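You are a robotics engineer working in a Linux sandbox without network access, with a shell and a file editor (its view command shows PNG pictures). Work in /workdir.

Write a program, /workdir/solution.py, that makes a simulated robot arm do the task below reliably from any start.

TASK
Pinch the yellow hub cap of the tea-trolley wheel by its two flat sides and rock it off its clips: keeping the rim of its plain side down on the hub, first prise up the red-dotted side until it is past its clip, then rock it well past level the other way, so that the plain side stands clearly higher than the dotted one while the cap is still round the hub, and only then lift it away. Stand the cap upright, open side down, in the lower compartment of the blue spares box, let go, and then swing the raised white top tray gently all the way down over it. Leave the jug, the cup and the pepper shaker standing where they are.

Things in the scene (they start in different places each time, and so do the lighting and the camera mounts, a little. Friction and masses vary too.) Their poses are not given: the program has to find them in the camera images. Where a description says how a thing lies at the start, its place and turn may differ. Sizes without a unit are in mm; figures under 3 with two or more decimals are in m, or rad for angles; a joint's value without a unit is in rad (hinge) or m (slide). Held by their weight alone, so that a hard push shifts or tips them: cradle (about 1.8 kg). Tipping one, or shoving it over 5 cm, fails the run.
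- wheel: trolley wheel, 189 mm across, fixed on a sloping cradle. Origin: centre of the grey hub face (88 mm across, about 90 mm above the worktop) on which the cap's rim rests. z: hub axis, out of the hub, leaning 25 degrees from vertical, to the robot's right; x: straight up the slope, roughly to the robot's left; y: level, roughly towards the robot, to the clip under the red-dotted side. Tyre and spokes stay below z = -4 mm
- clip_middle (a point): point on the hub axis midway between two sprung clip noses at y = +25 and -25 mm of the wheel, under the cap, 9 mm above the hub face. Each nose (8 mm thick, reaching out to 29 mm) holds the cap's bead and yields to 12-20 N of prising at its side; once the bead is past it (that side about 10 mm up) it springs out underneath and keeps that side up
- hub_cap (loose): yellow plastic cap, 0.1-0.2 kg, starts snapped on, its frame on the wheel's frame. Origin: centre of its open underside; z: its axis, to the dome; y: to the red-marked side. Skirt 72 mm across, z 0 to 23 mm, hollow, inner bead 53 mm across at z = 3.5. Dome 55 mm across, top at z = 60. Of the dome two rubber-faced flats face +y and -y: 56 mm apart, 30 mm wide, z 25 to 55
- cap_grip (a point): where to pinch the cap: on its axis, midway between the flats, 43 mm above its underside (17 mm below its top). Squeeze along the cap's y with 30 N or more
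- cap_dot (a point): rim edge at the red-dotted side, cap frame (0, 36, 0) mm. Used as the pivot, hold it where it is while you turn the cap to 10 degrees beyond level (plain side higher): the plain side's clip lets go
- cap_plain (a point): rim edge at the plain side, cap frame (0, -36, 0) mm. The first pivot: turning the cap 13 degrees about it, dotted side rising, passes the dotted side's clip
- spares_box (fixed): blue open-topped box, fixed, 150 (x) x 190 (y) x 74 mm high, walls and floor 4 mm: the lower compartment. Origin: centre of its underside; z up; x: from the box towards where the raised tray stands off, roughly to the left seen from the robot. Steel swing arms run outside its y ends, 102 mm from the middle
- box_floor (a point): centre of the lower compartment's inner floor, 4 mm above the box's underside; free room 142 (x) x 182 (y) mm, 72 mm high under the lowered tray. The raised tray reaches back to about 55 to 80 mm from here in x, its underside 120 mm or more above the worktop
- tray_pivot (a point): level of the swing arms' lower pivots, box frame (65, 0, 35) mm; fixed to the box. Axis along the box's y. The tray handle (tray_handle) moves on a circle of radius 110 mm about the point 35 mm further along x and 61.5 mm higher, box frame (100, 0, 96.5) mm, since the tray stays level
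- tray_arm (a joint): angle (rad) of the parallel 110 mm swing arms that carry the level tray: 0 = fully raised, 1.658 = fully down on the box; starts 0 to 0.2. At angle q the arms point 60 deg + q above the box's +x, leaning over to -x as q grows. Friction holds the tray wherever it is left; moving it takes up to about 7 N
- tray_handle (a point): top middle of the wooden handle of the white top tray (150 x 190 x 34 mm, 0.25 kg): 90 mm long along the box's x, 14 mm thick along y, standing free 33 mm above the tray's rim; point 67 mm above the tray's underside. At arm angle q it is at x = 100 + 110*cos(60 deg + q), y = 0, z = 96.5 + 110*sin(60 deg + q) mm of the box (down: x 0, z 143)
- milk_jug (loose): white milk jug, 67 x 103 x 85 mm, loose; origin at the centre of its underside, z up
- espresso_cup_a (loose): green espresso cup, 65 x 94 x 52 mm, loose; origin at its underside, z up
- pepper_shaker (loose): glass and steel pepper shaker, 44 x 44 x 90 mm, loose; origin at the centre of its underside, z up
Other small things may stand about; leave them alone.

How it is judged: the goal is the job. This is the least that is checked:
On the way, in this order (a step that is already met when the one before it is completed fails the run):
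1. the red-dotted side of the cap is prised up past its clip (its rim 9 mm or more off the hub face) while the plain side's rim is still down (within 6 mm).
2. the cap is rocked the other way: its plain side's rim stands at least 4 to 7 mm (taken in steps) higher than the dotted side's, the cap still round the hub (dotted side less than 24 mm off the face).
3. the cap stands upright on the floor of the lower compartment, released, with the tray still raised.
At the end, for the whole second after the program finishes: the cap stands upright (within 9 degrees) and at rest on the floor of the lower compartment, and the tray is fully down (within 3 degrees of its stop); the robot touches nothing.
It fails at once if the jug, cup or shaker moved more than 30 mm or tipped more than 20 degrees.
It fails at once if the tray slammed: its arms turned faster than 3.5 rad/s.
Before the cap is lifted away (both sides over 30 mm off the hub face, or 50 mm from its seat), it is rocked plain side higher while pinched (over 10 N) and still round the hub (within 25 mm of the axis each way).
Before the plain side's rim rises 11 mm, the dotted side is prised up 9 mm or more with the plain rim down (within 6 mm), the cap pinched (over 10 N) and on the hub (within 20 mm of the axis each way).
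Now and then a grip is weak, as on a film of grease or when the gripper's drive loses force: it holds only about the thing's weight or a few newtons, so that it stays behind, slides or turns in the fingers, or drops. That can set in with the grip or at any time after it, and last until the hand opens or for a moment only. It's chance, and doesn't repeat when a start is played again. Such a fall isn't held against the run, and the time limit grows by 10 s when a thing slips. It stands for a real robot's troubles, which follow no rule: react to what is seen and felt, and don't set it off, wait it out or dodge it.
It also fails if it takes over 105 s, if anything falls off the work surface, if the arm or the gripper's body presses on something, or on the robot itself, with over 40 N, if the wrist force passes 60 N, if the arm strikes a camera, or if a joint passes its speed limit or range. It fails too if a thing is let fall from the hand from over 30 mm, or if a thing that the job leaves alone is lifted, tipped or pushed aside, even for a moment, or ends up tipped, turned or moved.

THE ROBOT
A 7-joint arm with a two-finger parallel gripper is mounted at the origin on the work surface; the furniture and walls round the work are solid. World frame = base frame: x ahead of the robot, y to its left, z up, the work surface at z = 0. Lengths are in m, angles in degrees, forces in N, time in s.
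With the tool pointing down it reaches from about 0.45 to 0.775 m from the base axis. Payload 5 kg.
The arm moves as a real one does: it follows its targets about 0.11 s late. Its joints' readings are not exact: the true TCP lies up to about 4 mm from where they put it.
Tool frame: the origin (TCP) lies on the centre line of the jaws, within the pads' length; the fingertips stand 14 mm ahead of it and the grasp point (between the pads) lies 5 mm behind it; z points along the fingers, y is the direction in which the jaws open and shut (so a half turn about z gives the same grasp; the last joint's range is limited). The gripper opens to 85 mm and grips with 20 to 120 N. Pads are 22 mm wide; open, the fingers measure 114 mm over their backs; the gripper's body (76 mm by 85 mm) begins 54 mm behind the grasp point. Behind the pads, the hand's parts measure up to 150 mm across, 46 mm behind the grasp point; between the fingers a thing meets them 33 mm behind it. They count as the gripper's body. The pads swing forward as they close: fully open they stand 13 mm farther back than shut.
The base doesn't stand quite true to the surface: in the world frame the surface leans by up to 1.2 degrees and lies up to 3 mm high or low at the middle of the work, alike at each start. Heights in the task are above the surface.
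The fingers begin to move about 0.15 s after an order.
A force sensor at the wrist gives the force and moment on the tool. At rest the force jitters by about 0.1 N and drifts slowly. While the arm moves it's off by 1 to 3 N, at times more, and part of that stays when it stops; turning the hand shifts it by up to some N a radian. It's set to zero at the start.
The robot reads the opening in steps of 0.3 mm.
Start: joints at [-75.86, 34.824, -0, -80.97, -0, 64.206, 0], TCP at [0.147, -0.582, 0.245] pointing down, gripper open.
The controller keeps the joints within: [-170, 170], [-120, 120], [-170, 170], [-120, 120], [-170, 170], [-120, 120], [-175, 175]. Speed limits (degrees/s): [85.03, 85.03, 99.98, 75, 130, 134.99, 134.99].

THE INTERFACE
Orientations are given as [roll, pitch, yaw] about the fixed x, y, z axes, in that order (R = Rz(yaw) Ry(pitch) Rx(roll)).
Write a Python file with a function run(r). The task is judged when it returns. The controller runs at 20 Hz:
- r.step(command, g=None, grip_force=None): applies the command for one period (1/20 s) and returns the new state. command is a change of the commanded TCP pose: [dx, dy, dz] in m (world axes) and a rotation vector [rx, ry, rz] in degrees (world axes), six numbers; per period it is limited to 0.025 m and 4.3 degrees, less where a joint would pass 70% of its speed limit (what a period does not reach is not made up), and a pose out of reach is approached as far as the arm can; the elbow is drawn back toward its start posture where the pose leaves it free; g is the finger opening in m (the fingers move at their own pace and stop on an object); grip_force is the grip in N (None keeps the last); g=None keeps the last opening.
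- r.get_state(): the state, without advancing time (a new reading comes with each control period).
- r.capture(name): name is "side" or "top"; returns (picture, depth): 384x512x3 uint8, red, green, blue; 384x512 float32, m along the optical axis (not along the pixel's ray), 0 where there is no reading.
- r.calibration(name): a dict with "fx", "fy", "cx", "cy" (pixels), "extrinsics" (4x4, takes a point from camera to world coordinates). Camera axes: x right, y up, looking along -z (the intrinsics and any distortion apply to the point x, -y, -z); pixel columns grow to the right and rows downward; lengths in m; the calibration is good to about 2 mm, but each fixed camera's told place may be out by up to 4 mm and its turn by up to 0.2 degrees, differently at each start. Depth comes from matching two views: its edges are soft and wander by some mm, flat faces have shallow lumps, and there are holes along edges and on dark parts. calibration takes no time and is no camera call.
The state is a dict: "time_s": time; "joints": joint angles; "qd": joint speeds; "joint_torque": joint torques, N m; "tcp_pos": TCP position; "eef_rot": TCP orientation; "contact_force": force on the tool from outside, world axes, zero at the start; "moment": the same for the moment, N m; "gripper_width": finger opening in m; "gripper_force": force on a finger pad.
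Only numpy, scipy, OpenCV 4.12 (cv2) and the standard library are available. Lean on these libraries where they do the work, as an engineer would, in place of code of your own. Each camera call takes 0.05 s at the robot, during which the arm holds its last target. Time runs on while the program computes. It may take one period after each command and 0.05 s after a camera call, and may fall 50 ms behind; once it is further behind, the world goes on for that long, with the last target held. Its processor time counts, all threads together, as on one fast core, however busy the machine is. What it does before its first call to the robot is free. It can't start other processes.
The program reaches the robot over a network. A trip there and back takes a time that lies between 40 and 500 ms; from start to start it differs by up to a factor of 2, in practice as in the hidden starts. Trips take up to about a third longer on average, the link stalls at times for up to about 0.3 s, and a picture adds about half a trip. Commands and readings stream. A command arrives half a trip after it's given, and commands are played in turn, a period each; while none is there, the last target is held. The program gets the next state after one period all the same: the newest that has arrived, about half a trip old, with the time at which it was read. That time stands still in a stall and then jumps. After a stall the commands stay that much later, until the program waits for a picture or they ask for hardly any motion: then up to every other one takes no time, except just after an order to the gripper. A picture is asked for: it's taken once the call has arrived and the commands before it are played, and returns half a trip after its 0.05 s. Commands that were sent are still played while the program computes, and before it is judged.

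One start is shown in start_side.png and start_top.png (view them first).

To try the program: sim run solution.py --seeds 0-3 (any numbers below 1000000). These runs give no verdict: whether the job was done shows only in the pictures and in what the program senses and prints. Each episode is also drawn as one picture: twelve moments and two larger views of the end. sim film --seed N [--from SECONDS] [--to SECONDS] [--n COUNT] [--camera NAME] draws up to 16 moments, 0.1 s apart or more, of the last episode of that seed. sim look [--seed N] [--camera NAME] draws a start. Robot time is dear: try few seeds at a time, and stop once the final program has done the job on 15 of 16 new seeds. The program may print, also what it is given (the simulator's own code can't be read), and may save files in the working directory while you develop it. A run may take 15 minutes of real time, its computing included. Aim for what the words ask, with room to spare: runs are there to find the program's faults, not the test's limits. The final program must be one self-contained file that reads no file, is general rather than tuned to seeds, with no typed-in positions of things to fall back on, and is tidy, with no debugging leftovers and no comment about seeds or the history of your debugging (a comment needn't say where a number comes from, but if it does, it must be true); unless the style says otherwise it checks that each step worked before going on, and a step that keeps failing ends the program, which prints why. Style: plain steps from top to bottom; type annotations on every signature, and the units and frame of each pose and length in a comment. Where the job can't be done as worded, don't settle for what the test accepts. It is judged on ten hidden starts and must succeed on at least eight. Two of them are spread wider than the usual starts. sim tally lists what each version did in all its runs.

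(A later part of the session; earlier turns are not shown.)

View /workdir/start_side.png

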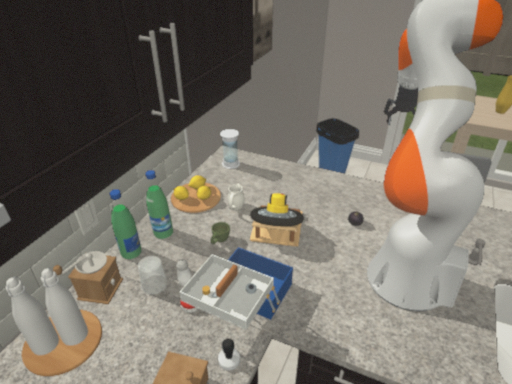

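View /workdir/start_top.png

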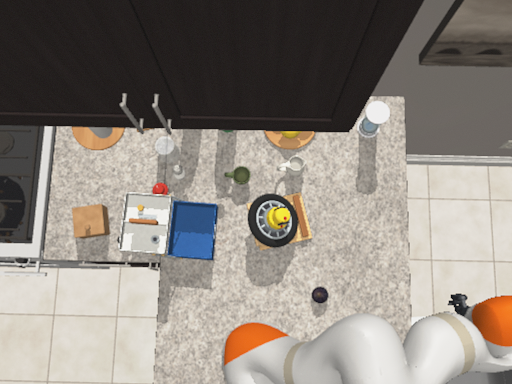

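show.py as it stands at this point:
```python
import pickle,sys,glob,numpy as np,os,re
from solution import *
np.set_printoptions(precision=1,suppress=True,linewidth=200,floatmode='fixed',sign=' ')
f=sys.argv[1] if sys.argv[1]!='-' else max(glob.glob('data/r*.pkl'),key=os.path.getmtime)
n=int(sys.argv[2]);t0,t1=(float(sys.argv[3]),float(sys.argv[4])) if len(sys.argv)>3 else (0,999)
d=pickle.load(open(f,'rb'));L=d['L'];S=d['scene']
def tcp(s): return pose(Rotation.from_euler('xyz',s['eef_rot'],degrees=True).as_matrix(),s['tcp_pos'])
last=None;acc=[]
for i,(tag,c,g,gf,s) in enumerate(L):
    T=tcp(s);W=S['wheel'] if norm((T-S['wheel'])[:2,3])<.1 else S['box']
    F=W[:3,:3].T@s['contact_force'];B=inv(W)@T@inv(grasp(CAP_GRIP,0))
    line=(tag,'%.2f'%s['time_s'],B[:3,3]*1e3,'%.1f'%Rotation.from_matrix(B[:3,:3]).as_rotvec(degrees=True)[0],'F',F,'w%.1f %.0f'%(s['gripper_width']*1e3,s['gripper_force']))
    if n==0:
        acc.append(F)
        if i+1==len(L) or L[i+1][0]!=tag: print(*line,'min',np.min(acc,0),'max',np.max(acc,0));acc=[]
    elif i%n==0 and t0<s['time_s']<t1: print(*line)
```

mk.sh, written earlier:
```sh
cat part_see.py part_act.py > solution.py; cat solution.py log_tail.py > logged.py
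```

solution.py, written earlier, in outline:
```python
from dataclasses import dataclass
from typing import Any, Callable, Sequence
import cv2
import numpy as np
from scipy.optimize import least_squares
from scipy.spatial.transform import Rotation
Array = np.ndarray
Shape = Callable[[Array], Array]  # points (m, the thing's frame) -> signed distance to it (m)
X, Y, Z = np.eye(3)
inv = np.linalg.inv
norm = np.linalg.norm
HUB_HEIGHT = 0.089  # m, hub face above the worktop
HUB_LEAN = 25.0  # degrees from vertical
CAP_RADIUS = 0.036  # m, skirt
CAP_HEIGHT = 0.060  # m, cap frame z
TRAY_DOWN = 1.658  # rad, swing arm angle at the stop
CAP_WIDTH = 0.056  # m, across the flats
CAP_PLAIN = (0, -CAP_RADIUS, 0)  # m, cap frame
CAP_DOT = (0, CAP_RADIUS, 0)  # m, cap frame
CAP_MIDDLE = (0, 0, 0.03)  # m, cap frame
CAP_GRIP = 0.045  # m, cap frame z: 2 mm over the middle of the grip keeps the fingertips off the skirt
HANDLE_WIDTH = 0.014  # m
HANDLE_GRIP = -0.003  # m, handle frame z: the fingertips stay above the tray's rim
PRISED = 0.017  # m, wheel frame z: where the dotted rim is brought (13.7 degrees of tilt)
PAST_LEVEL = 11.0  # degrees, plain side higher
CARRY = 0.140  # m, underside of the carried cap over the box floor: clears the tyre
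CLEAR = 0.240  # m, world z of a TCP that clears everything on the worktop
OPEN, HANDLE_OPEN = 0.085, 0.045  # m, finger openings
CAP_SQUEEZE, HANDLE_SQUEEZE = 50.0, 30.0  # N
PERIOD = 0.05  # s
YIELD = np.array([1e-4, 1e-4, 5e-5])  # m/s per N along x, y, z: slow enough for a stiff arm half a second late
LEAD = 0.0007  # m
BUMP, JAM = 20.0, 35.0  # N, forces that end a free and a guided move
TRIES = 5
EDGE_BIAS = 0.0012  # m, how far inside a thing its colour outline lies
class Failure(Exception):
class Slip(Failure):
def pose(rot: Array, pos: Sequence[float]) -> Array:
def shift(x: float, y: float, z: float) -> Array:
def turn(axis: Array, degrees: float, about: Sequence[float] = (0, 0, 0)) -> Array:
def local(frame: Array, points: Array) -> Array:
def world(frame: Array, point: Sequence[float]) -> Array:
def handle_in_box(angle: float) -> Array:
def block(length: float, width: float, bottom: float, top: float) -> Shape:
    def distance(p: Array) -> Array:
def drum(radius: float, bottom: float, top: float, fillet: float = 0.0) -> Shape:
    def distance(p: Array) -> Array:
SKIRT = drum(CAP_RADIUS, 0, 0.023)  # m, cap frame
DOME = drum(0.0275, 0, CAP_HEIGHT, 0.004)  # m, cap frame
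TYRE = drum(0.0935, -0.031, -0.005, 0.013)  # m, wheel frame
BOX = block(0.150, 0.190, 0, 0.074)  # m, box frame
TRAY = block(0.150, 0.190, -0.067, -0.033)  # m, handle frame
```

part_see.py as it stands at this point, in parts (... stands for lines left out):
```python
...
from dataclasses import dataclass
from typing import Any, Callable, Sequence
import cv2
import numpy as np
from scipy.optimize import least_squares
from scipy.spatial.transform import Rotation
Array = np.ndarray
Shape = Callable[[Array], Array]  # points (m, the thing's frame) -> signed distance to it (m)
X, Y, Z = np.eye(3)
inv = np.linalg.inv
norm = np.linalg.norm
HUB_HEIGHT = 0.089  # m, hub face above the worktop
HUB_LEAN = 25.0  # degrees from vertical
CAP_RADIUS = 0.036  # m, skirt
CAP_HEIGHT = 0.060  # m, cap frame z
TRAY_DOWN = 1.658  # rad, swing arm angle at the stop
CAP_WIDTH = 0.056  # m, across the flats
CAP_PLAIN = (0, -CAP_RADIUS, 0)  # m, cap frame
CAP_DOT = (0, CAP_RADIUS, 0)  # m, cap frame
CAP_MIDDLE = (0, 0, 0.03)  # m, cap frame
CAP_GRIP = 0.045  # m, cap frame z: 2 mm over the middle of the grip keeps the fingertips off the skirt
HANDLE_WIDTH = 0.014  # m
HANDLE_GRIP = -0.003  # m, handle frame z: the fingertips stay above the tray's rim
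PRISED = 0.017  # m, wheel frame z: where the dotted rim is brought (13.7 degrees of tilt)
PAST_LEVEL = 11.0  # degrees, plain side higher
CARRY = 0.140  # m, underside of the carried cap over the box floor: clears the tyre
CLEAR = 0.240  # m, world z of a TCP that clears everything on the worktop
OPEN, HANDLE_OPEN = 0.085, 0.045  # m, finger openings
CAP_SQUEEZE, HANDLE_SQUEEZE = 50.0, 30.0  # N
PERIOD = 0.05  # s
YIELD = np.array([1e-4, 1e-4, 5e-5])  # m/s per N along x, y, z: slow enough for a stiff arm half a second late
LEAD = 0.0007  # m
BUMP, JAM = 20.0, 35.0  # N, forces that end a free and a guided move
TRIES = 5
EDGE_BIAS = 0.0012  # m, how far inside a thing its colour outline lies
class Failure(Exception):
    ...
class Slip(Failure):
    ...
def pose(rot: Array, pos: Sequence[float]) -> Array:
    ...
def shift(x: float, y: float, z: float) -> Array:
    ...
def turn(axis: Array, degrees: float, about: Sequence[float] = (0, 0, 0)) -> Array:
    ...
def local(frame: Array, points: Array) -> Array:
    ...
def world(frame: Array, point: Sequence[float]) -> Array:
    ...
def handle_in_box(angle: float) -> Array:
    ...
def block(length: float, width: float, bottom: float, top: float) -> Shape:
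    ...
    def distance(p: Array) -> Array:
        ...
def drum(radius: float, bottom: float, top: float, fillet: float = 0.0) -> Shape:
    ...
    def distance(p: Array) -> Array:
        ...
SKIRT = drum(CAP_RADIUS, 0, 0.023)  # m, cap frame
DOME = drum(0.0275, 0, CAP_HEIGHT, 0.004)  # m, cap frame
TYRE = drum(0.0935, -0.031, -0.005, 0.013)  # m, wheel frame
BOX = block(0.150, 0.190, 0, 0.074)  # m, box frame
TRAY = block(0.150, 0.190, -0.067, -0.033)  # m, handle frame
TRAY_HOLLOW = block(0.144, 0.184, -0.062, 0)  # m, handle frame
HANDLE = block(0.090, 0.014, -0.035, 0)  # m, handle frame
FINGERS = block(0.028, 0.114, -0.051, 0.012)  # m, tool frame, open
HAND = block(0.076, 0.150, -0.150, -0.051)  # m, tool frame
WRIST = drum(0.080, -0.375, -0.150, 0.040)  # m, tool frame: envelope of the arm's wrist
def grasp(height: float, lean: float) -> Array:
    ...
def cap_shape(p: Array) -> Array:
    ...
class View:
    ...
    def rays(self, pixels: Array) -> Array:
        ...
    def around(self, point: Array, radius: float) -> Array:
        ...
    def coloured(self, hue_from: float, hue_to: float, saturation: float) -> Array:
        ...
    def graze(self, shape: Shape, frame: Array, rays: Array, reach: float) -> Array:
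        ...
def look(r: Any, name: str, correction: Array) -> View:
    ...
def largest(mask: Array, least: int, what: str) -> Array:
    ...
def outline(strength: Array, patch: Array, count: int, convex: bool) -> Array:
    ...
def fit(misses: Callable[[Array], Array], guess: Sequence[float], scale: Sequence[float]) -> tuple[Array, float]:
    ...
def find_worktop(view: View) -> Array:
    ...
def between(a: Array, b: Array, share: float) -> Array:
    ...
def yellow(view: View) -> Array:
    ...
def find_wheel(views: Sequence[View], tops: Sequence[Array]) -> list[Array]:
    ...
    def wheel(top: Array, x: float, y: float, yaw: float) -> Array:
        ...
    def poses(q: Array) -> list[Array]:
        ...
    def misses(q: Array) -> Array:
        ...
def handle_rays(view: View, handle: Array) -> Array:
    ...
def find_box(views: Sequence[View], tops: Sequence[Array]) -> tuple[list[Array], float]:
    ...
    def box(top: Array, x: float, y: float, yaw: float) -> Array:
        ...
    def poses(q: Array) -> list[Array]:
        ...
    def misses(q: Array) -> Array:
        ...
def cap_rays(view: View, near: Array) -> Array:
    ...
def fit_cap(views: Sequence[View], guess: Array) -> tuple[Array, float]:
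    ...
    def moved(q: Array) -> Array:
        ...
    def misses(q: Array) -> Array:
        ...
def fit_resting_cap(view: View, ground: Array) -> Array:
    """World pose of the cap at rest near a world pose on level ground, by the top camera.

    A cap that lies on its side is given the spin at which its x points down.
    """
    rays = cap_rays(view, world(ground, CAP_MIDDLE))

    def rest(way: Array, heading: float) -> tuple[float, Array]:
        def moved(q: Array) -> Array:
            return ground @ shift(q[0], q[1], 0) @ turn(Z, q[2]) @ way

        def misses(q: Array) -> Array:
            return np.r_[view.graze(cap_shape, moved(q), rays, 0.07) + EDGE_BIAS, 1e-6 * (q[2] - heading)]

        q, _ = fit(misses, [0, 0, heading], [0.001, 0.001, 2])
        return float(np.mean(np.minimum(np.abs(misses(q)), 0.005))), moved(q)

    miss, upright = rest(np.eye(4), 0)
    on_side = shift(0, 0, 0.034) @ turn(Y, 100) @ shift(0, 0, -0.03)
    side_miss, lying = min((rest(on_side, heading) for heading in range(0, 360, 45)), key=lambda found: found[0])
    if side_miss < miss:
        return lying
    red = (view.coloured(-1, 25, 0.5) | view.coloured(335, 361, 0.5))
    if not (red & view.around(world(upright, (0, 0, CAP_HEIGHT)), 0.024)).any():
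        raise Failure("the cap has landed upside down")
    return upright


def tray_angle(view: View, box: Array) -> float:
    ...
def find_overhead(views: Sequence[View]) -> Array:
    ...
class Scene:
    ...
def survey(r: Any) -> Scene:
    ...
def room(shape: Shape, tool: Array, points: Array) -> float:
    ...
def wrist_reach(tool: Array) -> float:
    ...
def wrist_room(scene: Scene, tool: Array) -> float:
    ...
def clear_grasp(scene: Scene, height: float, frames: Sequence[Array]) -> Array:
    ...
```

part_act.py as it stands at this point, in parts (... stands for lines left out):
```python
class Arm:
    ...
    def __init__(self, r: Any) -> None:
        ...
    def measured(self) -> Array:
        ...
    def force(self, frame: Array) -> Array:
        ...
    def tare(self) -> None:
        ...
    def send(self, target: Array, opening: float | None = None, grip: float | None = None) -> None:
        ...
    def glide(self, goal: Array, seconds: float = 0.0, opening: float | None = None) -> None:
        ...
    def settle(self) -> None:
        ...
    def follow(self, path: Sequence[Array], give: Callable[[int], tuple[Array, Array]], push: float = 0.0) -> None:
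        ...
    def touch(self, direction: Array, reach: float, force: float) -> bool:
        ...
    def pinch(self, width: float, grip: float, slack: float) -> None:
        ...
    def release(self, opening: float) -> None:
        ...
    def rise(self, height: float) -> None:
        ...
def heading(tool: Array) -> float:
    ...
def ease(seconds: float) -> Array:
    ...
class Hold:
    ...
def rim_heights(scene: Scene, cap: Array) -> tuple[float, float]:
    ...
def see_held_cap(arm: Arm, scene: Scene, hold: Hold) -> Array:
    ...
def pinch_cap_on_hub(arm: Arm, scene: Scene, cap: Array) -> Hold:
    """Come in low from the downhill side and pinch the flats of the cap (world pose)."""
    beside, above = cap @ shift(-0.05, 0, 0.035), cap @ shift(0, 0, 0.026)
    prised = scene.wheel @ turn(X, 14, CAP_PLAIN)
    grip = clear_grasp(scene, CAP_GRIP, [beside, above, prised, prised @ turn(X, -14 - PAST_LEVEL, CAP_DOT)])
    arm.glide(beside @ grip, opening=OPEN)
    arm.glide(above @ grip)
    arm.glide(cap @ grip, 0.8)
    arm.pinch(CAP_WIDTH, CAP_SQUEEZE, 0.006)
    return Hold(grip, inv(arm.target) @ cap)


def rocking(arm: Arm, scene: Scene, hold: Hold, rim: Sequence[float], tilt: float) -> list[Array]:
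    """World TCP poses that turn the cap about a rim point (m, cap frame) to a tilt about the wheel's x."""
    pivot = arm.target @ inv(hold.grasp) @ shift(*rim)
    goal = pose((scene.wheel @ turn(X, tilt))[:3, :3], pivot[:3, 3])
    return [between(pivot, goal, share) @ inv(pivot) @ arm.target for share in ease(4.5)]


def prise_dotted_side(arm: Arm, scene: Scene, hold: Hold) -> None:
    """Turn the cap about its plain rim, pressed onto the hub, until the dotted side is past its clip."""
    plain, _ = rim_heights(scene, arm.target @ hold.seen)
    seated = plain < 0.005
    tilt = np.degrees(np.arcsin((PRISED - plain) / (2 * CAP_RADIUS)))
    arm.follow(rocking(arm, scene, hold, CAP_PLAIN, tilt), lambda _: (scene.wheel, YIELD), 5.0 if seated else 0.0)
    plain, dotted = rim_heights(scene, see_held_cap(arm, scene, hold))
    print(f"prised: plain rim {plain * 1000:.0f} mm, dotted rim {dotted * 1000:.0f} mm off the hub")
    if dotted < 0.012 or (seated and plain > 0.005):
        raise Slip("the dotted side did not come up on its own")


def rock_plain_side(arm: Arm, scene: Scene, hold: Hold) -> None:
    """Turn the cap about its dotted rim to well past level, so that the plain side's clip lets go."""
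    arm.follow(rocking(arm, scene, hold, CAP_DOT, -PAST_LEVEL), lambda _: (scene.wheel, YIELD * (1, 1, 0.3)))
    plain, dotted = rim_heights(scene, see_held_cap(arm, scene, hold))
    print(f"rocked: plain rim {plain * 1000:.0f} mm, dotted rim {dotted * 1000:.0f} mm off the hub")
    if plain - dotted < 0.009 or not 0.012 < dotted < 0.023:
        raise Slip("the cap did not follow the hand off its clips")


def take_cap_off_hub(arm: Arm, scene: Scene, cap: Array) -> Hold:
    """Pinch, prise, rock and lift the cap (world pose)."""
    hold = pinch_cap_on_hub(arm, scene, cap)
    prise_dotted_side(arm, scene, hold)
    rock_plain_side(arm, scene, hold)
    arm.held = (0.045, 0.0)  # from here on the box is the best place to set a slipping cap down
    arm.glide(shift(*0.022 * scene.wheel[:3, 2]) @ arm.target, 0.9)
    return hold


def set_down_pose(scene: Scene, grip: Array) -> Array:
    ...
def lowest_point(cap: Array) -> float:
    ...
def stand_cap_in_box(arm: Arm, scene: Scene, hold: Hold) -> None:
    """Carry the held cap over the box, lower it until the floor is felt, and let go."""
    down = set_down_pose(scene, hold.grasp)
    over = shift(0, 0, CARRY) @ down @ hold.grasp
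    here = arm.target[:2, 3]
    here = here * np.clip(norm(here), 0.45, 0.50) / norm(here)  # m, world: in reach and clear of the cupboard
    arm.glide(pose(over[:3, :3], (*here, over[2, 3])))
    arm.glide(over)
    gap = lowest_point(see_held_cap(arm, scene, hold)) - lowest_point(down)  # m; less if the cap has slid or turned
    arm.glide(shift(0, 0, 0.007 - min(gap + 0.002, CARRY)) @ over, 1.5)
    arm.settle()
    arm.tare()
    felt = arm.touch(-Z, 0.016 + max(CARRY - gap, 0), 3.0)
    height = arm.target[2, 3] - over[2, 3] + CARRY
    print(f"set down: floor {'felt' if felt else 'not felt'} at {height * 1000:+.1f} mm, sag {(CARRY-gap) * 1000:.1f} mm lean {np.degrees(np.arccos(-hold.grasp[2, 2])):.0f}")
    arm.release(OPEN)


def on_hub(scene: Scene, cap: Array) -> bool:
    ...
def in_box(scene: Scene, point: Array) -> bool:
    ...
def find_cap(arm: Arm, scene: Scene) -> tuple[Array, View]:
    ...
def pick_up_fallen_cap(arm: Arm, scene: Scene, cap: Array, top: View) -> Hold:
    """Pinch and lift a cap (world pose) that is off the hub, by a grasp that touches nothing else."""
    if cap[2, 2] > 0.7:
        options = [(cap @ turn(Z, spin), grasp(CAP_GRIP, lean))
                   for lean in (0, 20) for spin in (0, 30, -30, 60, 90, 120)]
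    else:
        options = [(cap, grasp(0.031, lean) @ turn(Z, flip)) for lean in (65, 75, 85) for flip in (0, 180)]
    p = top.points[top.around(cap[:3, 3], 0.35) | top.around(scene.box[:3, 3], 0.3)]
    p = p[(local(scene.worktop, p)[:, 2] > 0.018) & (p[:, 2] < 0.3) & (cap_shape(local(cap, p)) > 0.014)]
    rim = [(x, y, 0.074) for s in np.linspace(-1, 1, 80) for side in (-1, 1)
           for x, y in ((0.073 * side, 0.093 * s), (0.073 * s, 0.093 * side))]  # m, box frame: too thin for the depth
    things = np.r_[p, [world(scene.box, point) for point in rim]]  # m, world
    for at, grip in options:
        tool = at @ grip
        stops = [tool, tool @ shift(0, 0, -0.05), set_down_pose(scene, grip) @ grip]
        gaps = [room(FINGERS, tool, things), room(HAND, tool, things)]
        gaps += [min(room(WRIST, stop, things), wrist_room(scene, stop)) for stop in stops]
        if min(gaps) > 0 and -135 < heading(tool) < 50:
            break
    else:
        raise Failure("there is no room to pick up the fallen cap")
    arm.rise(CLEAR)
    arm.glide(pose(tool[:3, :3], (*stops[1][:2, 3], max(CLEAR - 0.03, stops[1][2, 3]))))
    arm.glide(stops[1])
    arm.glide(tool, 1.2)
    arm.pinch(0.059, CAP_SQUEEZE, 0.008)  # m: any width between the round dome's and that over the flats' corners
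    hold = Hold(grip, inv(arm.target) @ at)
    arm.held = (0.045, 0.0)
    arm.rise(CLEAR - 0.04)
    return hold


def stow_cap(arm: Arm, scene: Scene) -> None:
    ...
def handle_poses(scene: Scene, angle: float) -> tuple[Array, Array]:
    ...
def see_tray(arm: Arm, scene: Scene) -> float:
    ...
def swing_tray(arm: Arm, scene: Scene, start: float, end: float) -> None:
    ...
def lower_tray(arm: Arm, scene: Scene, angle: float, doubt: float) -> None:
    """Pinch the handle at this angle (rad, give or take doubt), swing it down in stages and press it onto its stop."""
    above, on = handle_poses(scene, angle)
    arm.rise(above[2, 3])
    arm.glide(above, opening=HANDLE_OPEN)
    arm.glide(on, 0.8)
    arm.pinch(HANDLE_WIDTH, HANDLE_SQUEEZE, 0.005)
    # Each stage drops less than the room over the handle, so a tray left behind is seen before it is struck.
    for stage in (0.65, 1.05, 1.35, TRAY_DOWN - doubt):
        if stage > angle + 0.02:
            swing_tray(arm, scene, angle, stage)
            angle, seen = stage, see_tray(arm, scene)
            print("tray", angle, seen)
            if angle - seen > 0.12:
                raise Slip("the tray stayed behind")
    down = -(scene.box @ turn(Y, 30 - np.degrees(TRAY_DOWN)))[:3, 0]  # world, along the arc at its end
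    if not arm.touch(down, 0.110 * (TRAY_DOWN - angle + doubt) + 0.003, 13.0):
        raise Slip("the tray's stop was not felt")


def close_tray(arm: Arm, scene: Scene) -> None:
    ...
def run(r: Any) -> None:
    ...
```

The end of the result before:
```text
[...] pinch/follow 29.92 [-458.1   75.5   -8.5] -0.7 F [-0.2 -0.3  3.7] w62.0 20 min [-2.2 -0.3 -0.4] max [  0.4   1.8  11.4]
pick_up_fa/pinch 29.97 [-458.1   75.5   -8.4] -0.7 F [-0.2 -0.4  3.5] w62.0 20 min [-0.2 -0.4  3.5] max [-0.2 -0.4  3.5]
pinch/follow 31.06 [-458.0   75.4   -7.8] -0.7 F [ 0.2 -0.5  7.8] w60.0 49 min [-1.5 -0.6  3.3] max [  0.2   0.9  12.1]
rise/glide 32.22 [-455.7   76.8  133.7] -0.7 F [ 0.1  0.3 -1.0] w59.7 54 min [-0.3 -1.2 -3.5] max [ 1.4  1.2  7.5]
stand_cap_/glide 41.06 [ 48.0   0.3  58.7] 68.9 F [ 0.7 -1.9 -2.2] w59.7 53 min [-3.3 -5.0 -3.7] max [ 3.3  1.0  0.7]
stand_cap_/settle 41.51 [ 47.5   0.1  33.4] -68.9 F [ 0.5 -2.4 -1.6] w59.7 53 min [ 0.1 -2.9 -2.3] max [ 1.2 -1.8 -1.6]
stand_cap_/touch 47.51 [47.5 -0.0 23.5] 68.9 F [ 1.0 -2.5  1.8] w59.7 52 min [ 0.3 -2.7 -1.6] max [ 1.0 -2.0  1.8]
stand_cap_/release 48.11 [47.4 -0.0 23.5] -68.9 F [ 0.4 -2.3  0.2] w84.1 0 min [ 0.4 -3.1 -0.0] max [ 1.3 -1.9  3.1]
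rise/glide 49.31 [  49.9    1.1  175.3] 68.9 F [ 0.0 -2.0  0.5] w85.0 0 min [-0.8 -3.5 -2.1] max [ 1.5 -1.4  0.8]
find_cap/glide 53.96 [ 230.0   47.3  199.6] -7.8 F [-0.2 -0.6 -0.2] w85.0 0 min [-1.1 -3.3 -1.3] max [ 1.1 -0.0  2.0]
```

```bash
cd /workdir; sim film --seed 4 --from 18 --to 20.5 --n 12 --camera top; sim film --seed 4 --from 44 --to 50 --n 8 --camera side; python3 - <<'E'
import pickle,cv2,numpy as np
d=pickle.load(open('data/r233375.pkl','rb'))
o=[cv2.resize(c[0][150:330,150:420,::-1],None,fx=3,fy=3,interpolation=cv2.INTER_CUBIC) for k,n,c in d['C'][3:]]
o+=[0*o[0]]*(len(o)%2)
cv2.imwrite('pics/c.png',np.vstack([np.hstack(o[i:i+2]) for i in range(0,len(o),2)]))
E
ls -t pics | head -3
```

View /workdir/pics/c.png

View /workdir/pics/film_14_4.png

```text
picture: /workdir/pics/part_1_4.png
picture: /workdir/pics/part_2_4.png
c.png
part_2_4.png
part_1_4.png
```

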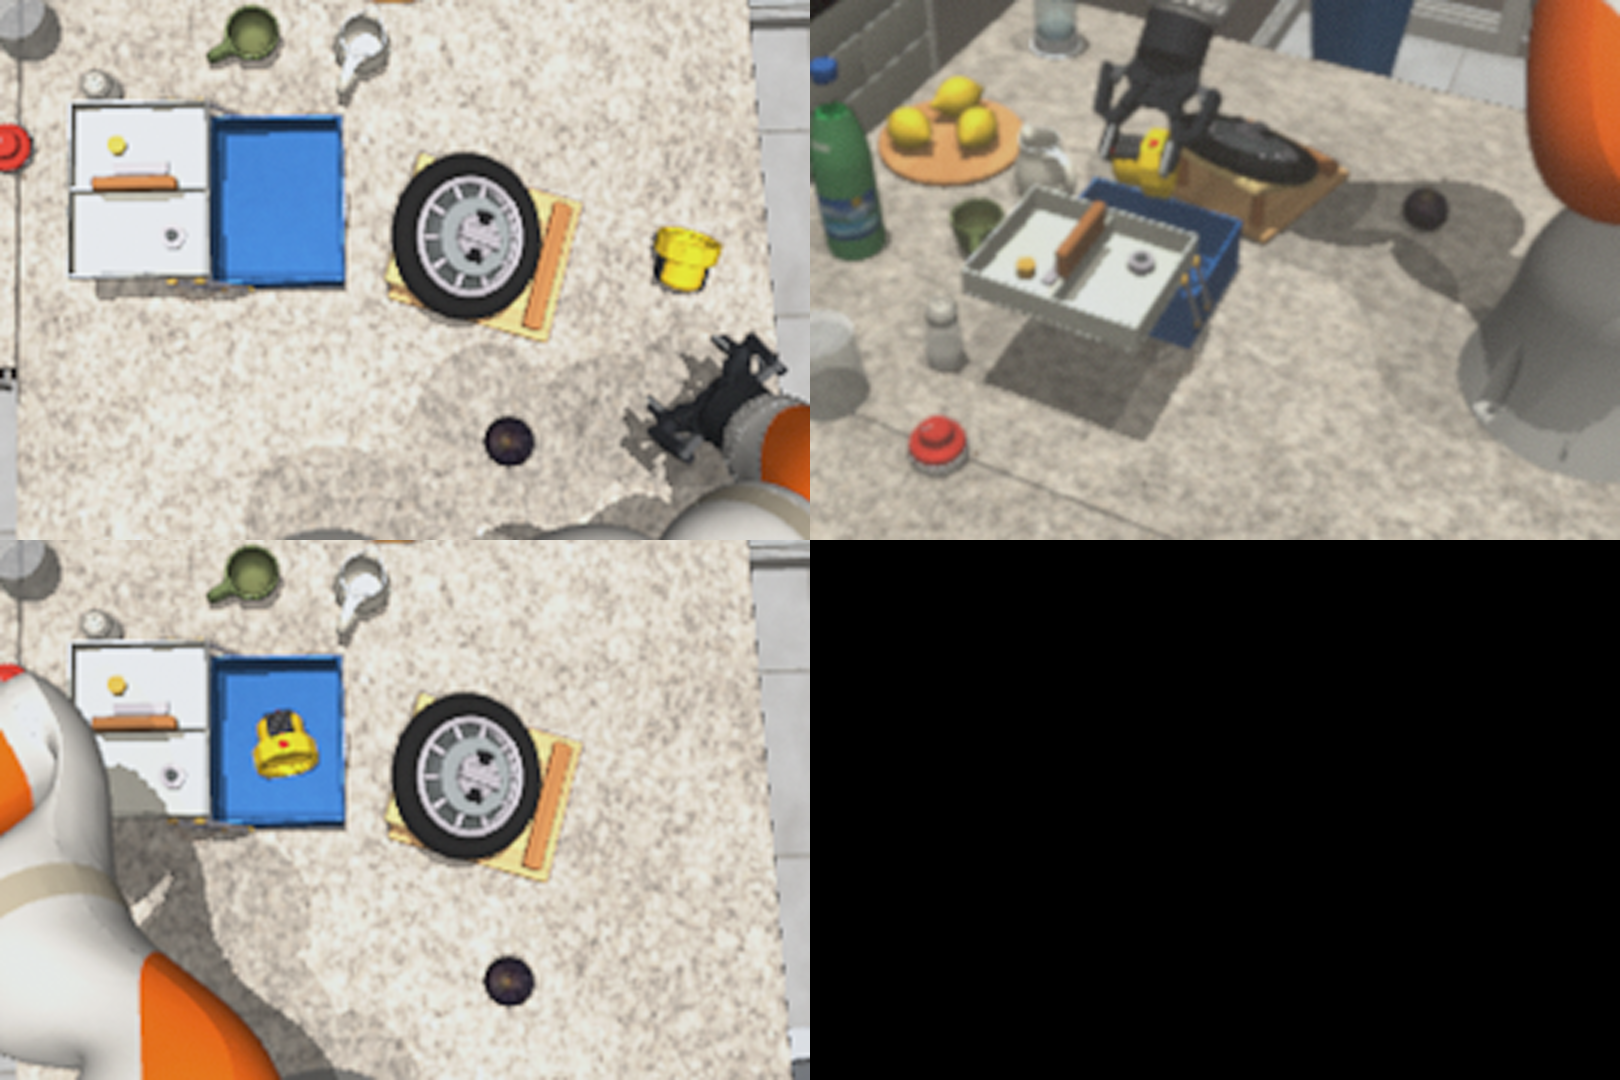

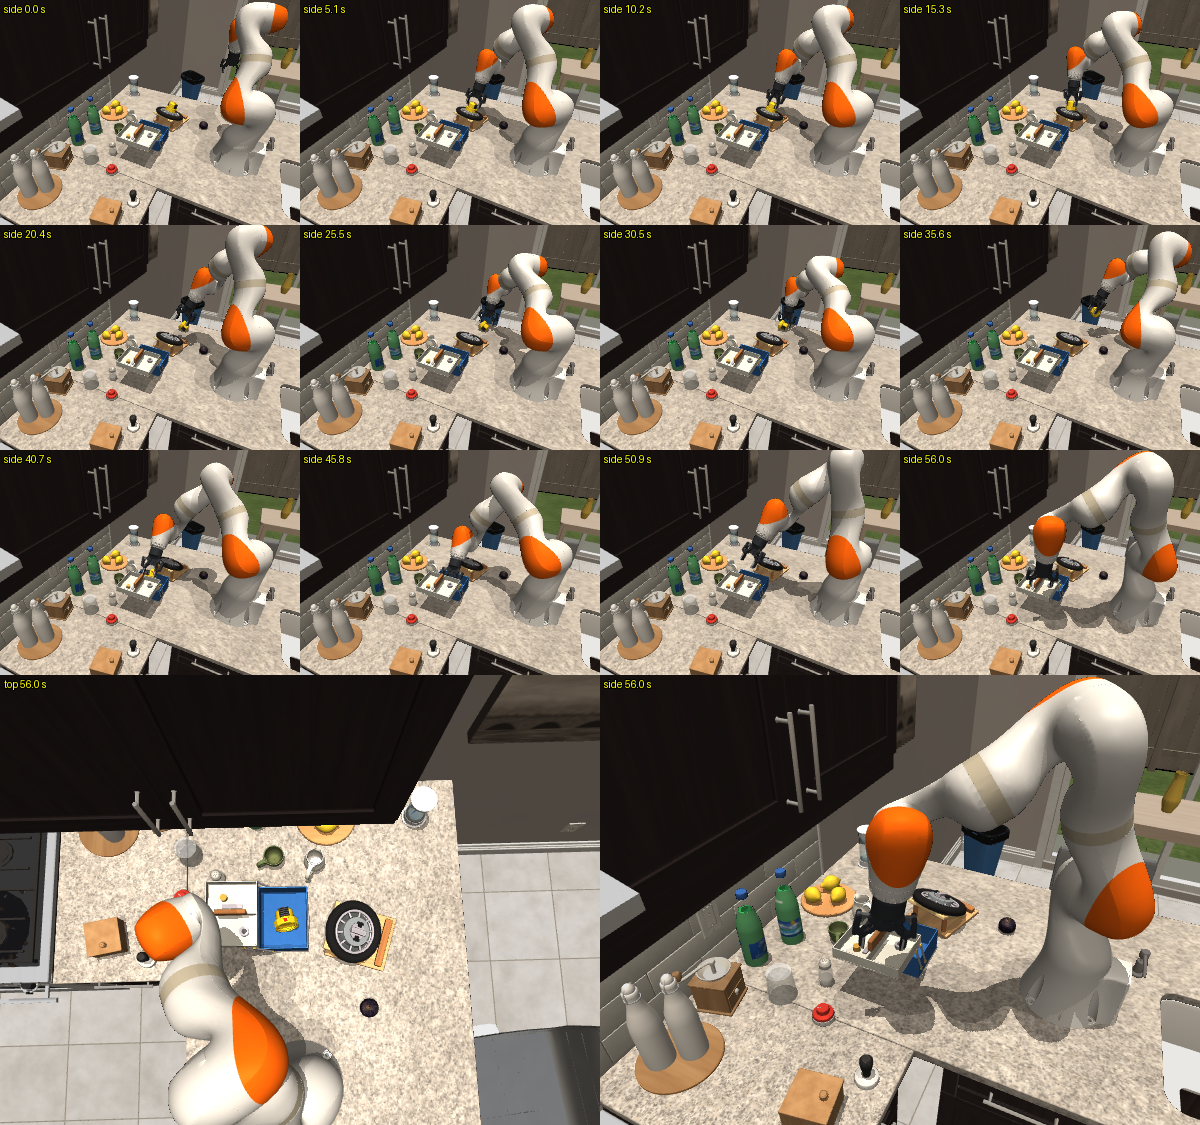

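```bash
cd /workdir; cp data/r233375.pkl data/lying1.pk; cat > t8.py <<'E'
import pickle,time
from solution import *
class R:
    def __init__(s,c,cal):s.c=c;s.cal=cal
    def capture(s,n):return s.c
    def calibration(s,n):return s.cal
d=pickle.load(open('data/lying1.pk','rb'));S=Scene(**d['scene']);o=[]
for idx,xy,cor in((3,(-.436-.03,.074,0),S.at_wheel),(5,(-.012,.0,.004),S.at_box)):
    k,n,c=d['C'][idx];view=look(R(c,d['cal'][n]),n,cor[n]);ground=S.box@shift(*xy)
    patch=largest(yellow(view)&view.around(world(ground,CAP_MIDDLE),.07),60,'')
    rays=cap_rays(view,world(ground,CAP_MIDDLE))
    area=view.around(world(ground,CAP_MIDDLE),.06);vv,uu=np.nonzero(area);pr=view.rays(np.c_[uu,vv])
    own=(yellow(view)|((view.hsv[...,2]<90)&(view.hsv[...,1]<.3))|view.coloured(-1,25,.5)|view.coloured(335,361,.5))[area]
    for tilt in (90,100,104):
      for heading in range(0,360,45):
        way=shift(0,0,.034)@turn(Y,tilt)@shift(0,0,-.03)
        moved=lambda q:ground@shift(q[0],q[1],0)@turn(Z,q[2])@way
        misses=lambda q:np.r_[view.graze(cap_shape,moved(q),rays,.07)+EDGE_BIAS,1e-6*(q[2]-heading)]
        q,_=fit(misses,[0,0,heading],[.001,.001,2]);ins=view.graze(cap_shape,moved(q),pr,.07)<0
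        print(idx,tilt,heading,np.round(q*[1e3,1e3,1]),round(1e3*np.mean(np.minimum(abs(misses(q)),.005)),2),(ins&~own).sum(),(~ins&patch[area]).sum())
    u,v=int(uu.mean()),int(vv.mean());im=cv2.resize(c[0][v-20:v+20,u-20:u+20,::-1],None,fx=12,fy=12,interpolation=cv2.INTER_NEAREST)
    for p in outline(view.rgb[...,1]-view.rgb[...,2],patch,90,True): cv2.circle(im,tuple(int(a) for a in (p-(u-20,v-20)+.5)*12),2,(0,0,255),-1)
    o.append(im)
cv2.imwrite('pics/c.png',np.hstack(o))
E
python3 t8.py
```

View /workdir/pics/c.png

```text
3 90 0 [  9.  -0. -29.] 2.22 28 28
3 90 45 [ 7.  4. 69.] 0.92 13 9
3 90 90 [ 7.  4. 70.] 0.92 12 9
3 90 135 [ -0.  -0. 184.] 1.97 42 25
3 90 180 [ -0.  -0. 183.] 1.97 42 25
3 90 225 [  3.  -1. 222.] 2.62 46 28
3 90 270 [ 13.  -0. 254.] 2.1 44 54
3 90 315 [  7.  -1. 327.] 2.15 26 29
3 100 0 [ 10.  -2. -36.] 2.78 25 54
3 100 45 [ 5.  1. 71.] 2.35 9 41
3 100 90 [ 3.  3. 83.] 2.81 15 36
3 100 135 [  0.   2. 177.] 1.91 55 18
3 100 180 [  0.   2. 178.] 1.92 55 16
3 100 225 [  2.  -5. 204.] 2.55 64 19
3 100 270 [  4.  -1. 284.] 2.98 57 33
3 100 315 [  7.  -3. 314.] 2.67 26 37
3 104 0 [  7.  -2. -42.] 2.28 26 29
3 104 45 [ 5.  1. 77.] 2.15 11 29
3 104 90 [ 4.  3. 82.] 2.15 14 24
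3 104 135 [  0.   2. 176.] 1.96 62 15
3 104 180 [  0.   2. 178.] 2.0 62 14
3 104 225 [  2.  -5. 210.] 2.58 68 13
3 104 270 [  4.  -2. 285.] 2.79 57 26
3 104 315 [  7.  -2. 317.] 2.28 25 30
5 90 0 [ 6.  8. 26.] 2.6 30 38
5 90 45 [ 6.  8. 28.] 2.58 31 33
5 90 90 [10.  8. 94.] 2.18 60 41
5 90 135 [  2.  12. 127.] 2.89 53 35
5 90 180 [  3.   7. 174.] 2.72 28 40
5 90 225 [  2.  13. 205.] 2.82 48 35
5 90 270 [  5.   5. 279.] 1.19 26 12
5 90 315 [  5.   5. 280.] 1.19 25 12
5 100 0 [ 6. 10. 12.] 2.33 47 18
5 100 45 [ 7.  7. 22.] 2.2 39 24
5 100 90 [11. 10. 95.] 2.46 49 50
5 100 135 [  2.  13. 128.] 2.85 45 39
5 100 180 [  3.  10. 182.] 2.17 44 17
5 100 225 [  3.  13. 198.] 2.19 67 17
5 100 270 [  6.   2. 280.] 0.92 40 1
5 100 315 [  6.   2. 281.] 0.92 40 1
5 104 0 [ 8.  8. 22.] 1.92 46 19
5 104 45 [ 8.  8. 24.] 1.92 43 21
5 104 90 [10.  8. 93.] 2.33 53 46
5 104 135 [  2.  11. 136.] 2.96 47 38
5 104 180 [  1.   7. 177.] 1.94 48 20
5 104 225 [  2.  10. 184.] 2.06 54 15
5 104 270 [  5.   0. 279.] 0.99 50 0
5 104 315 [  6.   0. 280.] 0.99 49 0
```

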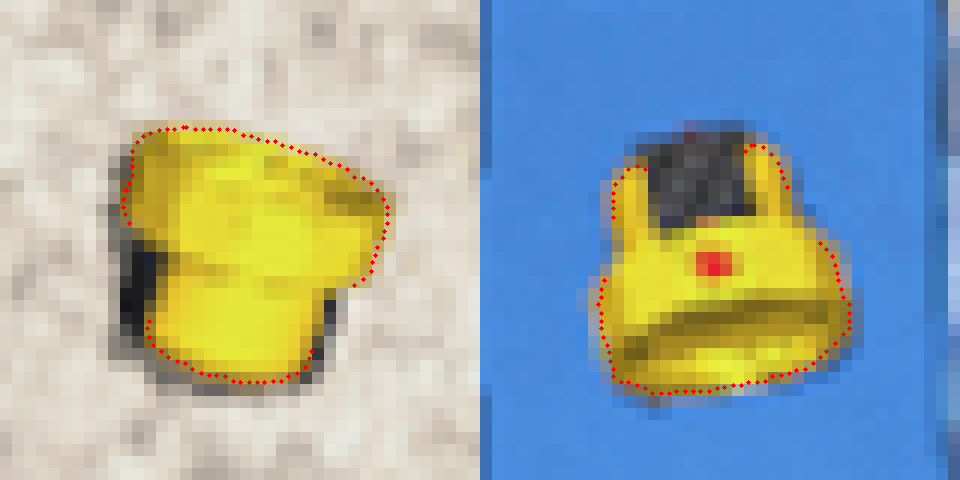

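```bash
cd /workdir; python3 - <<'E'
s=open('part_see.py').read()
s=s.replace('''    on_side = shift(0, 0, 0.034) @ turn(Y, 100) @ shift(0, 0, -0.03)
    side_miss, lying = min((rest(on_side, heading) for heading in range(0, 360, 45)), key=lambda found: found[0])
''','''    on_side = [shift(0, 0, 0.035) @ turn(Y, tilt) @ shift(0, 0, -0.025) for tilt in (90, 102)]  # dome up or down
    side_miss, lying = min((rest(way, yaw) for way in on_side for yaw in range(0, 360, 45)), key=lambda found: found[0])
''').replace("def rest(way: Array, heading: float)","def rest(way: Array, yaw: float)").replace("(q[2] - heading)","(q[2] - yaw)").replace("[0, 0, heading]","[0, 0, yaw]").replace("# dome up or down","# on skirt or dome")
s=s.replace("    red = (view.coloured(-1, 25, 0.5) | view.coloured(335, 361, 0.5))","    red = view.coloured(-1, 25, 0.5) | view.coloured(335, 361, 0.5)")
open('part_see.py','w').write(s)
s=open('part_act.py').read()
s=s.replace("grasp(0.031, lean) @ turn(Z, flip)) for lean in (65, 75, 85)","grasp(0.035, lean) @ turn(Z, flip)) for lean in (70, 80, 90)")
s=s.replace('''def take_cap_off_hub(''','''def press_cap_back(arm: Arm, scene: Scene, hold: Hold) -> None:
    """Hook the plain side under its clip again: a cap that is let go off both clips tumbles down the slope."""
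    arm.held = None
    arm.follow(rocking(arm, scene, hold, CAP_DOT, 12, 2.5), lambda _: (scene.wheel, YIELD))
    if not arm.touch(-scene.wheel[:3, 2], 0.018, 24.0):
        print("the hub was not felt under the cap")


def take_cap_off_hub(''')
s=s.replace('''    rock_plain_side(arm, scene, hold)
    arm.held''','''    try:
        rock_plain_side(arm, scene, hold)
    except Slip:
        if arm.state["gripper_width"] > 0.045:
            press_cap_back(arm, scene, hold)
        raise
    arm.held''')
s=s.replace("rim: Sequence[float], tilt: float)","rim: Sequence[float], tilt: float, seconds: float)").replace("for share in ease(4.5)]","for share in ease(seconds)]")
s=s.replace("CAP_PLAIN, tilt), lambda _: (scene.wheel, YIELD), 5.0 if seated else 0.0)","CAP_PLAIN, tilt, 4.5), lambda _: (scene.wheel, YIELD), 5.0 if seated else 0.0)")
s=s.replace('''    arm.follow(rocking(arm, scene, hold, CAP_DOT, -PAST_LEVEL), lambda''','''    arm.held = (CAP_WIDTH - 0.006, 14.0)  # a pinch this firm still rocks the cap off and carries it
    arm.follow(rocking(arm, scene, hold, CAP_DOT, -PAST_LEVEL, 4.0), lambda''')
s=s.replace('''    arm.glide(above @ grip)
''','''    arm.glide(above @ grip)
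    arm.settle()
''').replace('''    arm.glide(over)
''','''    arm.glide(over)
    arm.settle()
''').replace('''    arm.glide(stops[1])
''','''    arm.settle()
    arm.glide(stops[1])
''').replace('''    arm.glide(above, opening=HANDLE_OPEN)
''','''    arm.glide(above, opening=HANDLE_OPEN)
    arm.settle()
''')
open('part_act.py','w').write(s)
E
sh mk.sh; sed "s|^INJECT=.*|INJECT=[('rock_plain/follow',48,.0555,False),('swing_tray/follow',60,.022,True)]|" logged.py > inj.py; sim run inj.py --seeds 5;  python3 show.py - 0
```

```text
seed 5: ran (88.53 s, 0.77 s of it while the program computed)
  peaks (forces smoothed over 0.04 s; joint_speed as a share of its limit): {'wrist_N': 26.66, 'joint_speed': 0.36}
  printed:
    the grip is weak; looking for the cap
    cap [-0.418  0.049  0.907 -0.341 -0.067  0.089] [ 0.004  0.036  0.999 -0.    -0.001  0.   ]
    prised: plain rim 1 mm, dotted rim 16 mm off the hub
    inject rock_plain/follow 48
    rocked: plain rim 28 mm, dotted rim 15 mm off the hub
    set down: floor felt at -1.5 mm, sag 2.6 mm lean 0
    cap [ 0.     0.     1.    -0.013  0.002  0.004] [ 0.423 -0.     0.906  0.259  0.078 -0.215]
    tray 0.65 0.65
    inject swing_tray/follow 60
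    tray 1.05 0.68
    the tray stayed behind; looking at the tray
    tray 0.68
    tray 1.05 1.025
    tray 1.35 1.325
    tray 1.5579999999999998 1.535
    tray 1.64
    done: the cap stands in the box and the tray is down
    data/r207367.pkl
seed 5 drawn, picture: /workdir/pics/film_15_5.png
1 run
pinch_cap_/glide 3.83 [-39.5  -0.3  33.0] -0.0 F [-2.7 -0.9  0.3] w85.0 0 min [-2.8 -2.5 -0.4] max [ 0.5  1.1  1.5]
pinch_cap_/settle 4.33 [-0.1 -0.0 26.1] 0.0 F [-0.6 -0.4  0.6] w85.0 0 min [-1.7 -1.4 -0.1] max [ 1.0  0.1  1.3]
pinch_cap_/glide 5.12 [ 0.0 -0.0 14.5] -0.0 F [-0.3 -0.9  0.8] w85.0 0 min [-0.9 -0.9  0.3] max [-0.1 -0.1  1.1]
pinch/settle 5.58 [-0.0  0.0  0.1] 0.0 F [-0.9 -0.7  0.3] w85.0 0 min [-1.0 -0.8 -0.1] max [-0.7 -0.4  1.1]
pinch_cap_/pinch 8.43 [-0.0 -0.1  0.1] -0.0 F [-0.6 -2.8  2.3] w56.5 1 min [-1.1 -2.8  0.4] max [-0.6 -0.4  2.3]
pinch/glide 8.83 [-0.0 -0.2  0.2] -0.0 F [-0.4 -1.5  3.3] w55.7 25 min [-0.4 -1.5  3.3] max [ 0.7 -0.4  8.4]
pinch_cap_/pinch 8.88 [-0.1 -0.2  0.2] -0.0 F [-0.4 -1.1  3.2] w55.7 25 min [-0.4 -1.1  3.2] max [-0.4 -1.1  3.2]
pinch/follow 9.56 [-0.0 -0.5  0.2] -0.0 F [-0.9 -0.3  0.5] w55.7 19 min [-0.9 -0.3  0.5] max [ 0.3  1.7  4.8]
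pinch_cap_/pinch 9.63 [ 0.0 -0.5  0.1] -0.0 F [-1.2 -0.3  0.9] w55.7 11 min [-1.2 -0.3  0.9] max [-1.2 -0.3  0.9]
pinch/follow 10.73 [ 0.0 -0.5  0.1] -0.0 F [-0.7 -1.0  0.2] w55.7 11 min [-1.2 -1.2 -0.2] max [-0.7 -0.5  0.7]
stow_cap/release 11.38 [ 0.0 -0.4  0.1] -0.0 F [-0.8 -0.6  0.7] w83.2 0 min [-0.8 -1.2  0.2] max [-0.6 -0.6  0.8]
find_cap/glide 13.38 [-536.3   68.2  114.6] -5.9 F [-1.3  0.9  0.6] w85.0 0 min [-1.7 -1.8 -1.1] max [ 0.8  1.0  2.0]
pinch_cap_/glide 16.36 [-45.5  -0.2  34.4] -2.1 F [-2.0 -0.3  1.2] w85.0 0 min [-3.6 -3.9 -1.4] max [ 3.3  1.7  1.2]
pinch_cap_/settle 16.93 [-0.0 -0.4 26.2] -2.1 F [-0.8 -0.4  0.8] w85.0 0 min [-2.3 -1.3 -1.2] max [ 0.8  0.1  1.4]
pinch_cap_/glide 17.73 [-0.0 -0.8 15.1] -2.1 F [-0.9 -0.6  0.6] w85.0 0 min [-1.1 -0.6  0.6] max [-0.8 -0.0  1.4]
pinch/settle 18.18 [-0.0 -1.4  0.3] -2.1 F [-0.7 -0.3  0.6] w85.0 0 min [-1.4 -0.8 -0.2] max [-0.2  0.0  0.6]
pinch_cap_/pinch 21.02 [-0.1 -1.5  0.2] -2.1 F [-0.7 -2.4  2.3] w57.1 1 min [-1.0 -2.4  0.6] max [-0.7 -0.3  2.3]
pinch/glide 21.43 [-0.1 -1.6  0.5] -2.1 F [ 0.3 -1.5  7.6] w56.0 20 min [-0.8 -2.8  2.5] max [ 0.5 -1.4  8.6]
pinch_cap_/pinch 21.48 [-0.1 -1.6  0.5] -2.1 F [ 0.3 -1.2  7.5] w56.0 20 min [ 0.3 -1.2  7.5] max [ 0.3 -1.2  7.5]
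pinch/follow 22.18 [-0.2 -2.1  0.5] -2.1 F [-1.1  0.8  5.4] w55.7 20 min [-1.1 -0.4  5.4] max [ 0.5  1.5  8.2]
pinch_cap_/pinch 22.23 [-0.1 -2.1  0.5] -2.1 F [-1.2  0.6  5.1] w55.7 20 min [-1.2  0.6  5.1] max [-1.2  0.6  5.1]
pinch/follow 23.32 [-0.1 -2.1  0.8] -2.1 F [-1.4 -0.8  2.7] w55.1 52 min [-1.5 -0.8  2.7] max [  1.6   0.5  18.9]
prise_dott/follow 27.82 [ 0.2 -3.1  9.1] 12.2 F [ 0.3 -2.3  3.8] w55.1 53 min [-1.4 -3.9 -0.5] max [ 1.2  1.9  5.3]
rock_plain/follow 32.30 [ 0.1 -3.8 23.2] -10.4 F [-1.4 -0.2 -1.1] w55.7 27 min [-2.0 -4.8 -4.7] max [ 0.9  0.2  4.7]
take_cap_o/glide 33.68 [ 0.0 -3.7 37.1] -11.0 F [-1.9 -0.2 -0.8] w55.7 27 min [-2.1 -0.4 -1.3] max [-1.4  0.4 -0.8]
stand_cap_/glide 36.98 [-53.9 -16.2 144.8] 0.0 F [ 0.9 -0.6 -1.8] w55.7 27 min [-2.3 -1.9 -2.7] max [ 0.9  0.4 -0.4]
stand_cap_/settle 37.48 [ -8.0   0.5 144.0] 0.0 F [ 0.1 -0.4 -1.9] w55.7 27 min [ 0.1 -0.4 -2.3] max [ 0.8  0.0 -1.2]
stand_cap_/glide 39.50 [-9.6 -0.2 31.8] 0.0 F [-0.2 -0.4 -2.2] w55.7 27 min [-1.3 -1.0 -2.2] max [ 0.2  0.3 -0.8]
stand_cap_/settle 39.90 [-9.9 -0.3 11.8] 0.0 F [ 0.0 -0.4 -1.7] w55.7 27 min [-0.2 -1.0 -2.4] max [ 0.7 -0.0 -1.7]
stand_cap_/touch 45.79 [-10.0  -0.4   2.4] 0.0 F [ 0.2  1.1  4.7] w55.7 27 min [-0.2 -0.6 -1.9] max [ 0.2  1.1  4.7]
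stand_cap_/release 46.45 [-10.1  -0.5   2.4] 0.0 F [-0.1 -0.4  0.1] w82.9 0 min [-0.4 -0.8  0.1] max [  0.4   4.4  19.7]
rise/glide 47.64 [ -7.7   0.4 148.4] -0.0 F [-0.7  0.5 -0.1] w85.0 0 min [-0.7 -1.6 -2.2] max [ 1.2  0.5  1.5]
find_cap/glide 49.20 [ 205.4   78.1  193.5] 0.2 F [ 1.2  0.4  0.3] w85.0 0 min [-1.7 -1.5 -1.4] max [ 2.2  0.5  1.7]
lower_tray/glide 50.92 [ 183.1   33.5  186.8] 0.1 F [-0.2 -0.8  0.1] w45.1 0 min [-0.4 -1.3 -0.7] max [ 1.2  2.0  1.0]
lower_tray/settle 51.37 [ 147.6    0.1  183.7] 0.0 F [-0.2 -0.3 -0.2] w45.1 0 min [-1.6 -1.5 -0.6] max [-0.2 -0.3  0.6]
lower_tray/glide 52.17 [ 147.6    0.0  164.9] 0.0 F [-0.1 -0.4 -0.2] w45.1 0 min [-0.3 -0.4 -0.2] max [ 0.3  0.4  0.6]
pinch/settle 52.62 [ 147.5    0.1  147.8] 0.0 F [-0.1 -0.2 -0.2] w45.1 0 min [-0.4 -0.7 -1.1] max [ 0.3  0.1 -0.0]
lower_tray/pinch 55.12 [147.6  -0.0 147.7] -0.0 F [ 0.1 -2.1 -0.2] w17.5 1 min [-0.2 -2.1 -0.2] max [ 0.1 -0.2  0.2]
pinch/glide 55.51 [147.6  -0.7 147.8] -0.1 F [ -0.7 -10.2  -2.8] w15.5 5 min [ -0.7 -10.2  -2.8] max [-0.2 -2.3 -0.4]
lower_tray/pinch 55.55 [147.6  -0.7 147.8] -0.1 F [ -0.5 -11.6  -3.2] w14.9 6 min [ -0.5 -11.6  -3.2] max [ -0.5 -11.6  -3.2]
pinch/follow 56.26 [147.5  -1.9 147.7] 0.0 F [-0.1  3.6  4.2] w13.5 23 min [ -1.1 -13.1  -4.5] max [ 0.2  4.7  5.6]
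lower_tray/pinch 56.31 [147.6  -2.0 147.7] 0.0 F [ 0.0  3.7  4.2] w13.5 23 min [ 0.0  3.7  4.2] max [ 0.0  3.7  4.2]
pinch/follow 57.42 [147.6  -1.8 147.8] 0.0 F [ 0.5  0.5 -0.7] w13.5 32 min [ 0.2  0.5 -0.7] max [ 0.7  4.2  4.7]
swing_tray/follow 62.63 [ 48.1  -1.3 145.0] -0.0 F [-0.1 -0.2  0.2] w13.5 30 min [-0.6 -1.1 -6.2] max [ 3.8  3.2  0.3]
close_tray/release 63.71 [ 44.7  -1.3 143.1] 0.0 F [-0.0 -0.4  0.2] w44.8 0 min [-0.1 -0.5 -0.0] max [-0.0 -0.3  0.2]
rise/glide 65.06 [ 45.4  -1.0 183.2] 0.0 F [-0.0 -0.2 -0.1] w45.1 0 min [-1.1 -0.4 -1.6] max [ 0.1 -0.2  0.2]
lower_tray/glide 65.56 [ 50.6  -1.0 193.7] -0.0 F [-1.2 -0.7  0.6] w45.1 0 min [-1.4 -0.7 -0.6] max [ 0.0 -0.2  0.7]
lower_tray/settle 66.01 [  82.7    0.0  193.2] 0.0 F [-0.1 -0.2  0.1] w45.1 0 min [-1.4 -0.6  0.0] max [ 1.3  0.3  0.7]
lower_tray/glide 66.81 [ 82.8  -0.0 174.4] -0.0 F [-0.4 -0.4  0.5] w45.1 0 min [-0.4 -1.0 -0.1] max [ 0.1  0.3  0.9]
pinch/settle 67.26 [  82.8    0.1  157.2] 0.0 F [-0.1 -0.2  0.0] w45.1 0 min [-0.3 -0.5 -1.0] max [ 0.1 -0.1  0.0]
lower_tray/pinch 69.96 [ 82.8  -0.0 157.2] -0.0 F [-0.3 -2.1 -0.2] w15.8 1 min [-0.3 -2.1 -0.2] max [ 0.0 -0.2  0.2]
pinch/glide 70.35 [ 82.9  -0.7 157.3] -0.1 F [-0.4 -7.9 -2.0] w13.5 20 min [-0.5 -8.3 -3.2] max [-0.1 -3.4 -0.8]
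lower_tray/pinch 70.41 [ 82.9  -0.7 157.3] -0.1 F [-0.7 -7.1 -3.7] w14.1 7 min [-0.7 -7.1 -3.7] max [-0.7 -7.1 -3.7]
pinch/follow 71.10 [ 82.8  -1.1 157.2] 0.0 F [ 0.1  2.4  3.6] w13.5 24 min [-0.9 -4.4 -1.4] max [ 0.1  3.5  3.8]
lower_tray/pinch 71.15 [ 82.9  -1.1 157.2] 0.0 F [ 0.1  2.4  3.6] w13.5 24 min [ 0.1  2.4  3.6] max [ 0.1  2.4  3.6]
pinch/follow 72.26 [ 82.9  -1.0 157.3] 0.0 F [ 0.6 -0.0 -0.3] w13.2 32 min [ 0.3 -0.0 -0.3] max [ 0.9  2.3  3.8]
swing_tray/follow 78.22 [  8.2  -0.2 108.2] 0.0 F [ 1.8  1.4 -0.3] w13.2 32 min [ 0.3 -0.4 -1.8] max [ 3.4  2.2  0.1]
lower_tray/touch 85.31 [ 1.2 -0.2 95.0] 0.0 F [-1.4  5.2 18.9] w13.2 34 min [-4.7  1.0 -0.3] max [  2.0   5.2  18.9]
close_tray/release 85.97 [ 1.3 -0.3 95.0] -0.0 F [ 0.0 -0.4  0.2] w41.6 0 min [-2.0 -0.4  0.1] max [  0.1   6.8  25.9]
rise/glide 86.47 [ 1.4 -0.2 96.7] 0.0 F [ 0.1 -0.6 -1.4] w45.1 0 min [-0.1 -0.6 -1.4] max [ 0.2 -0.4  0.2]
```

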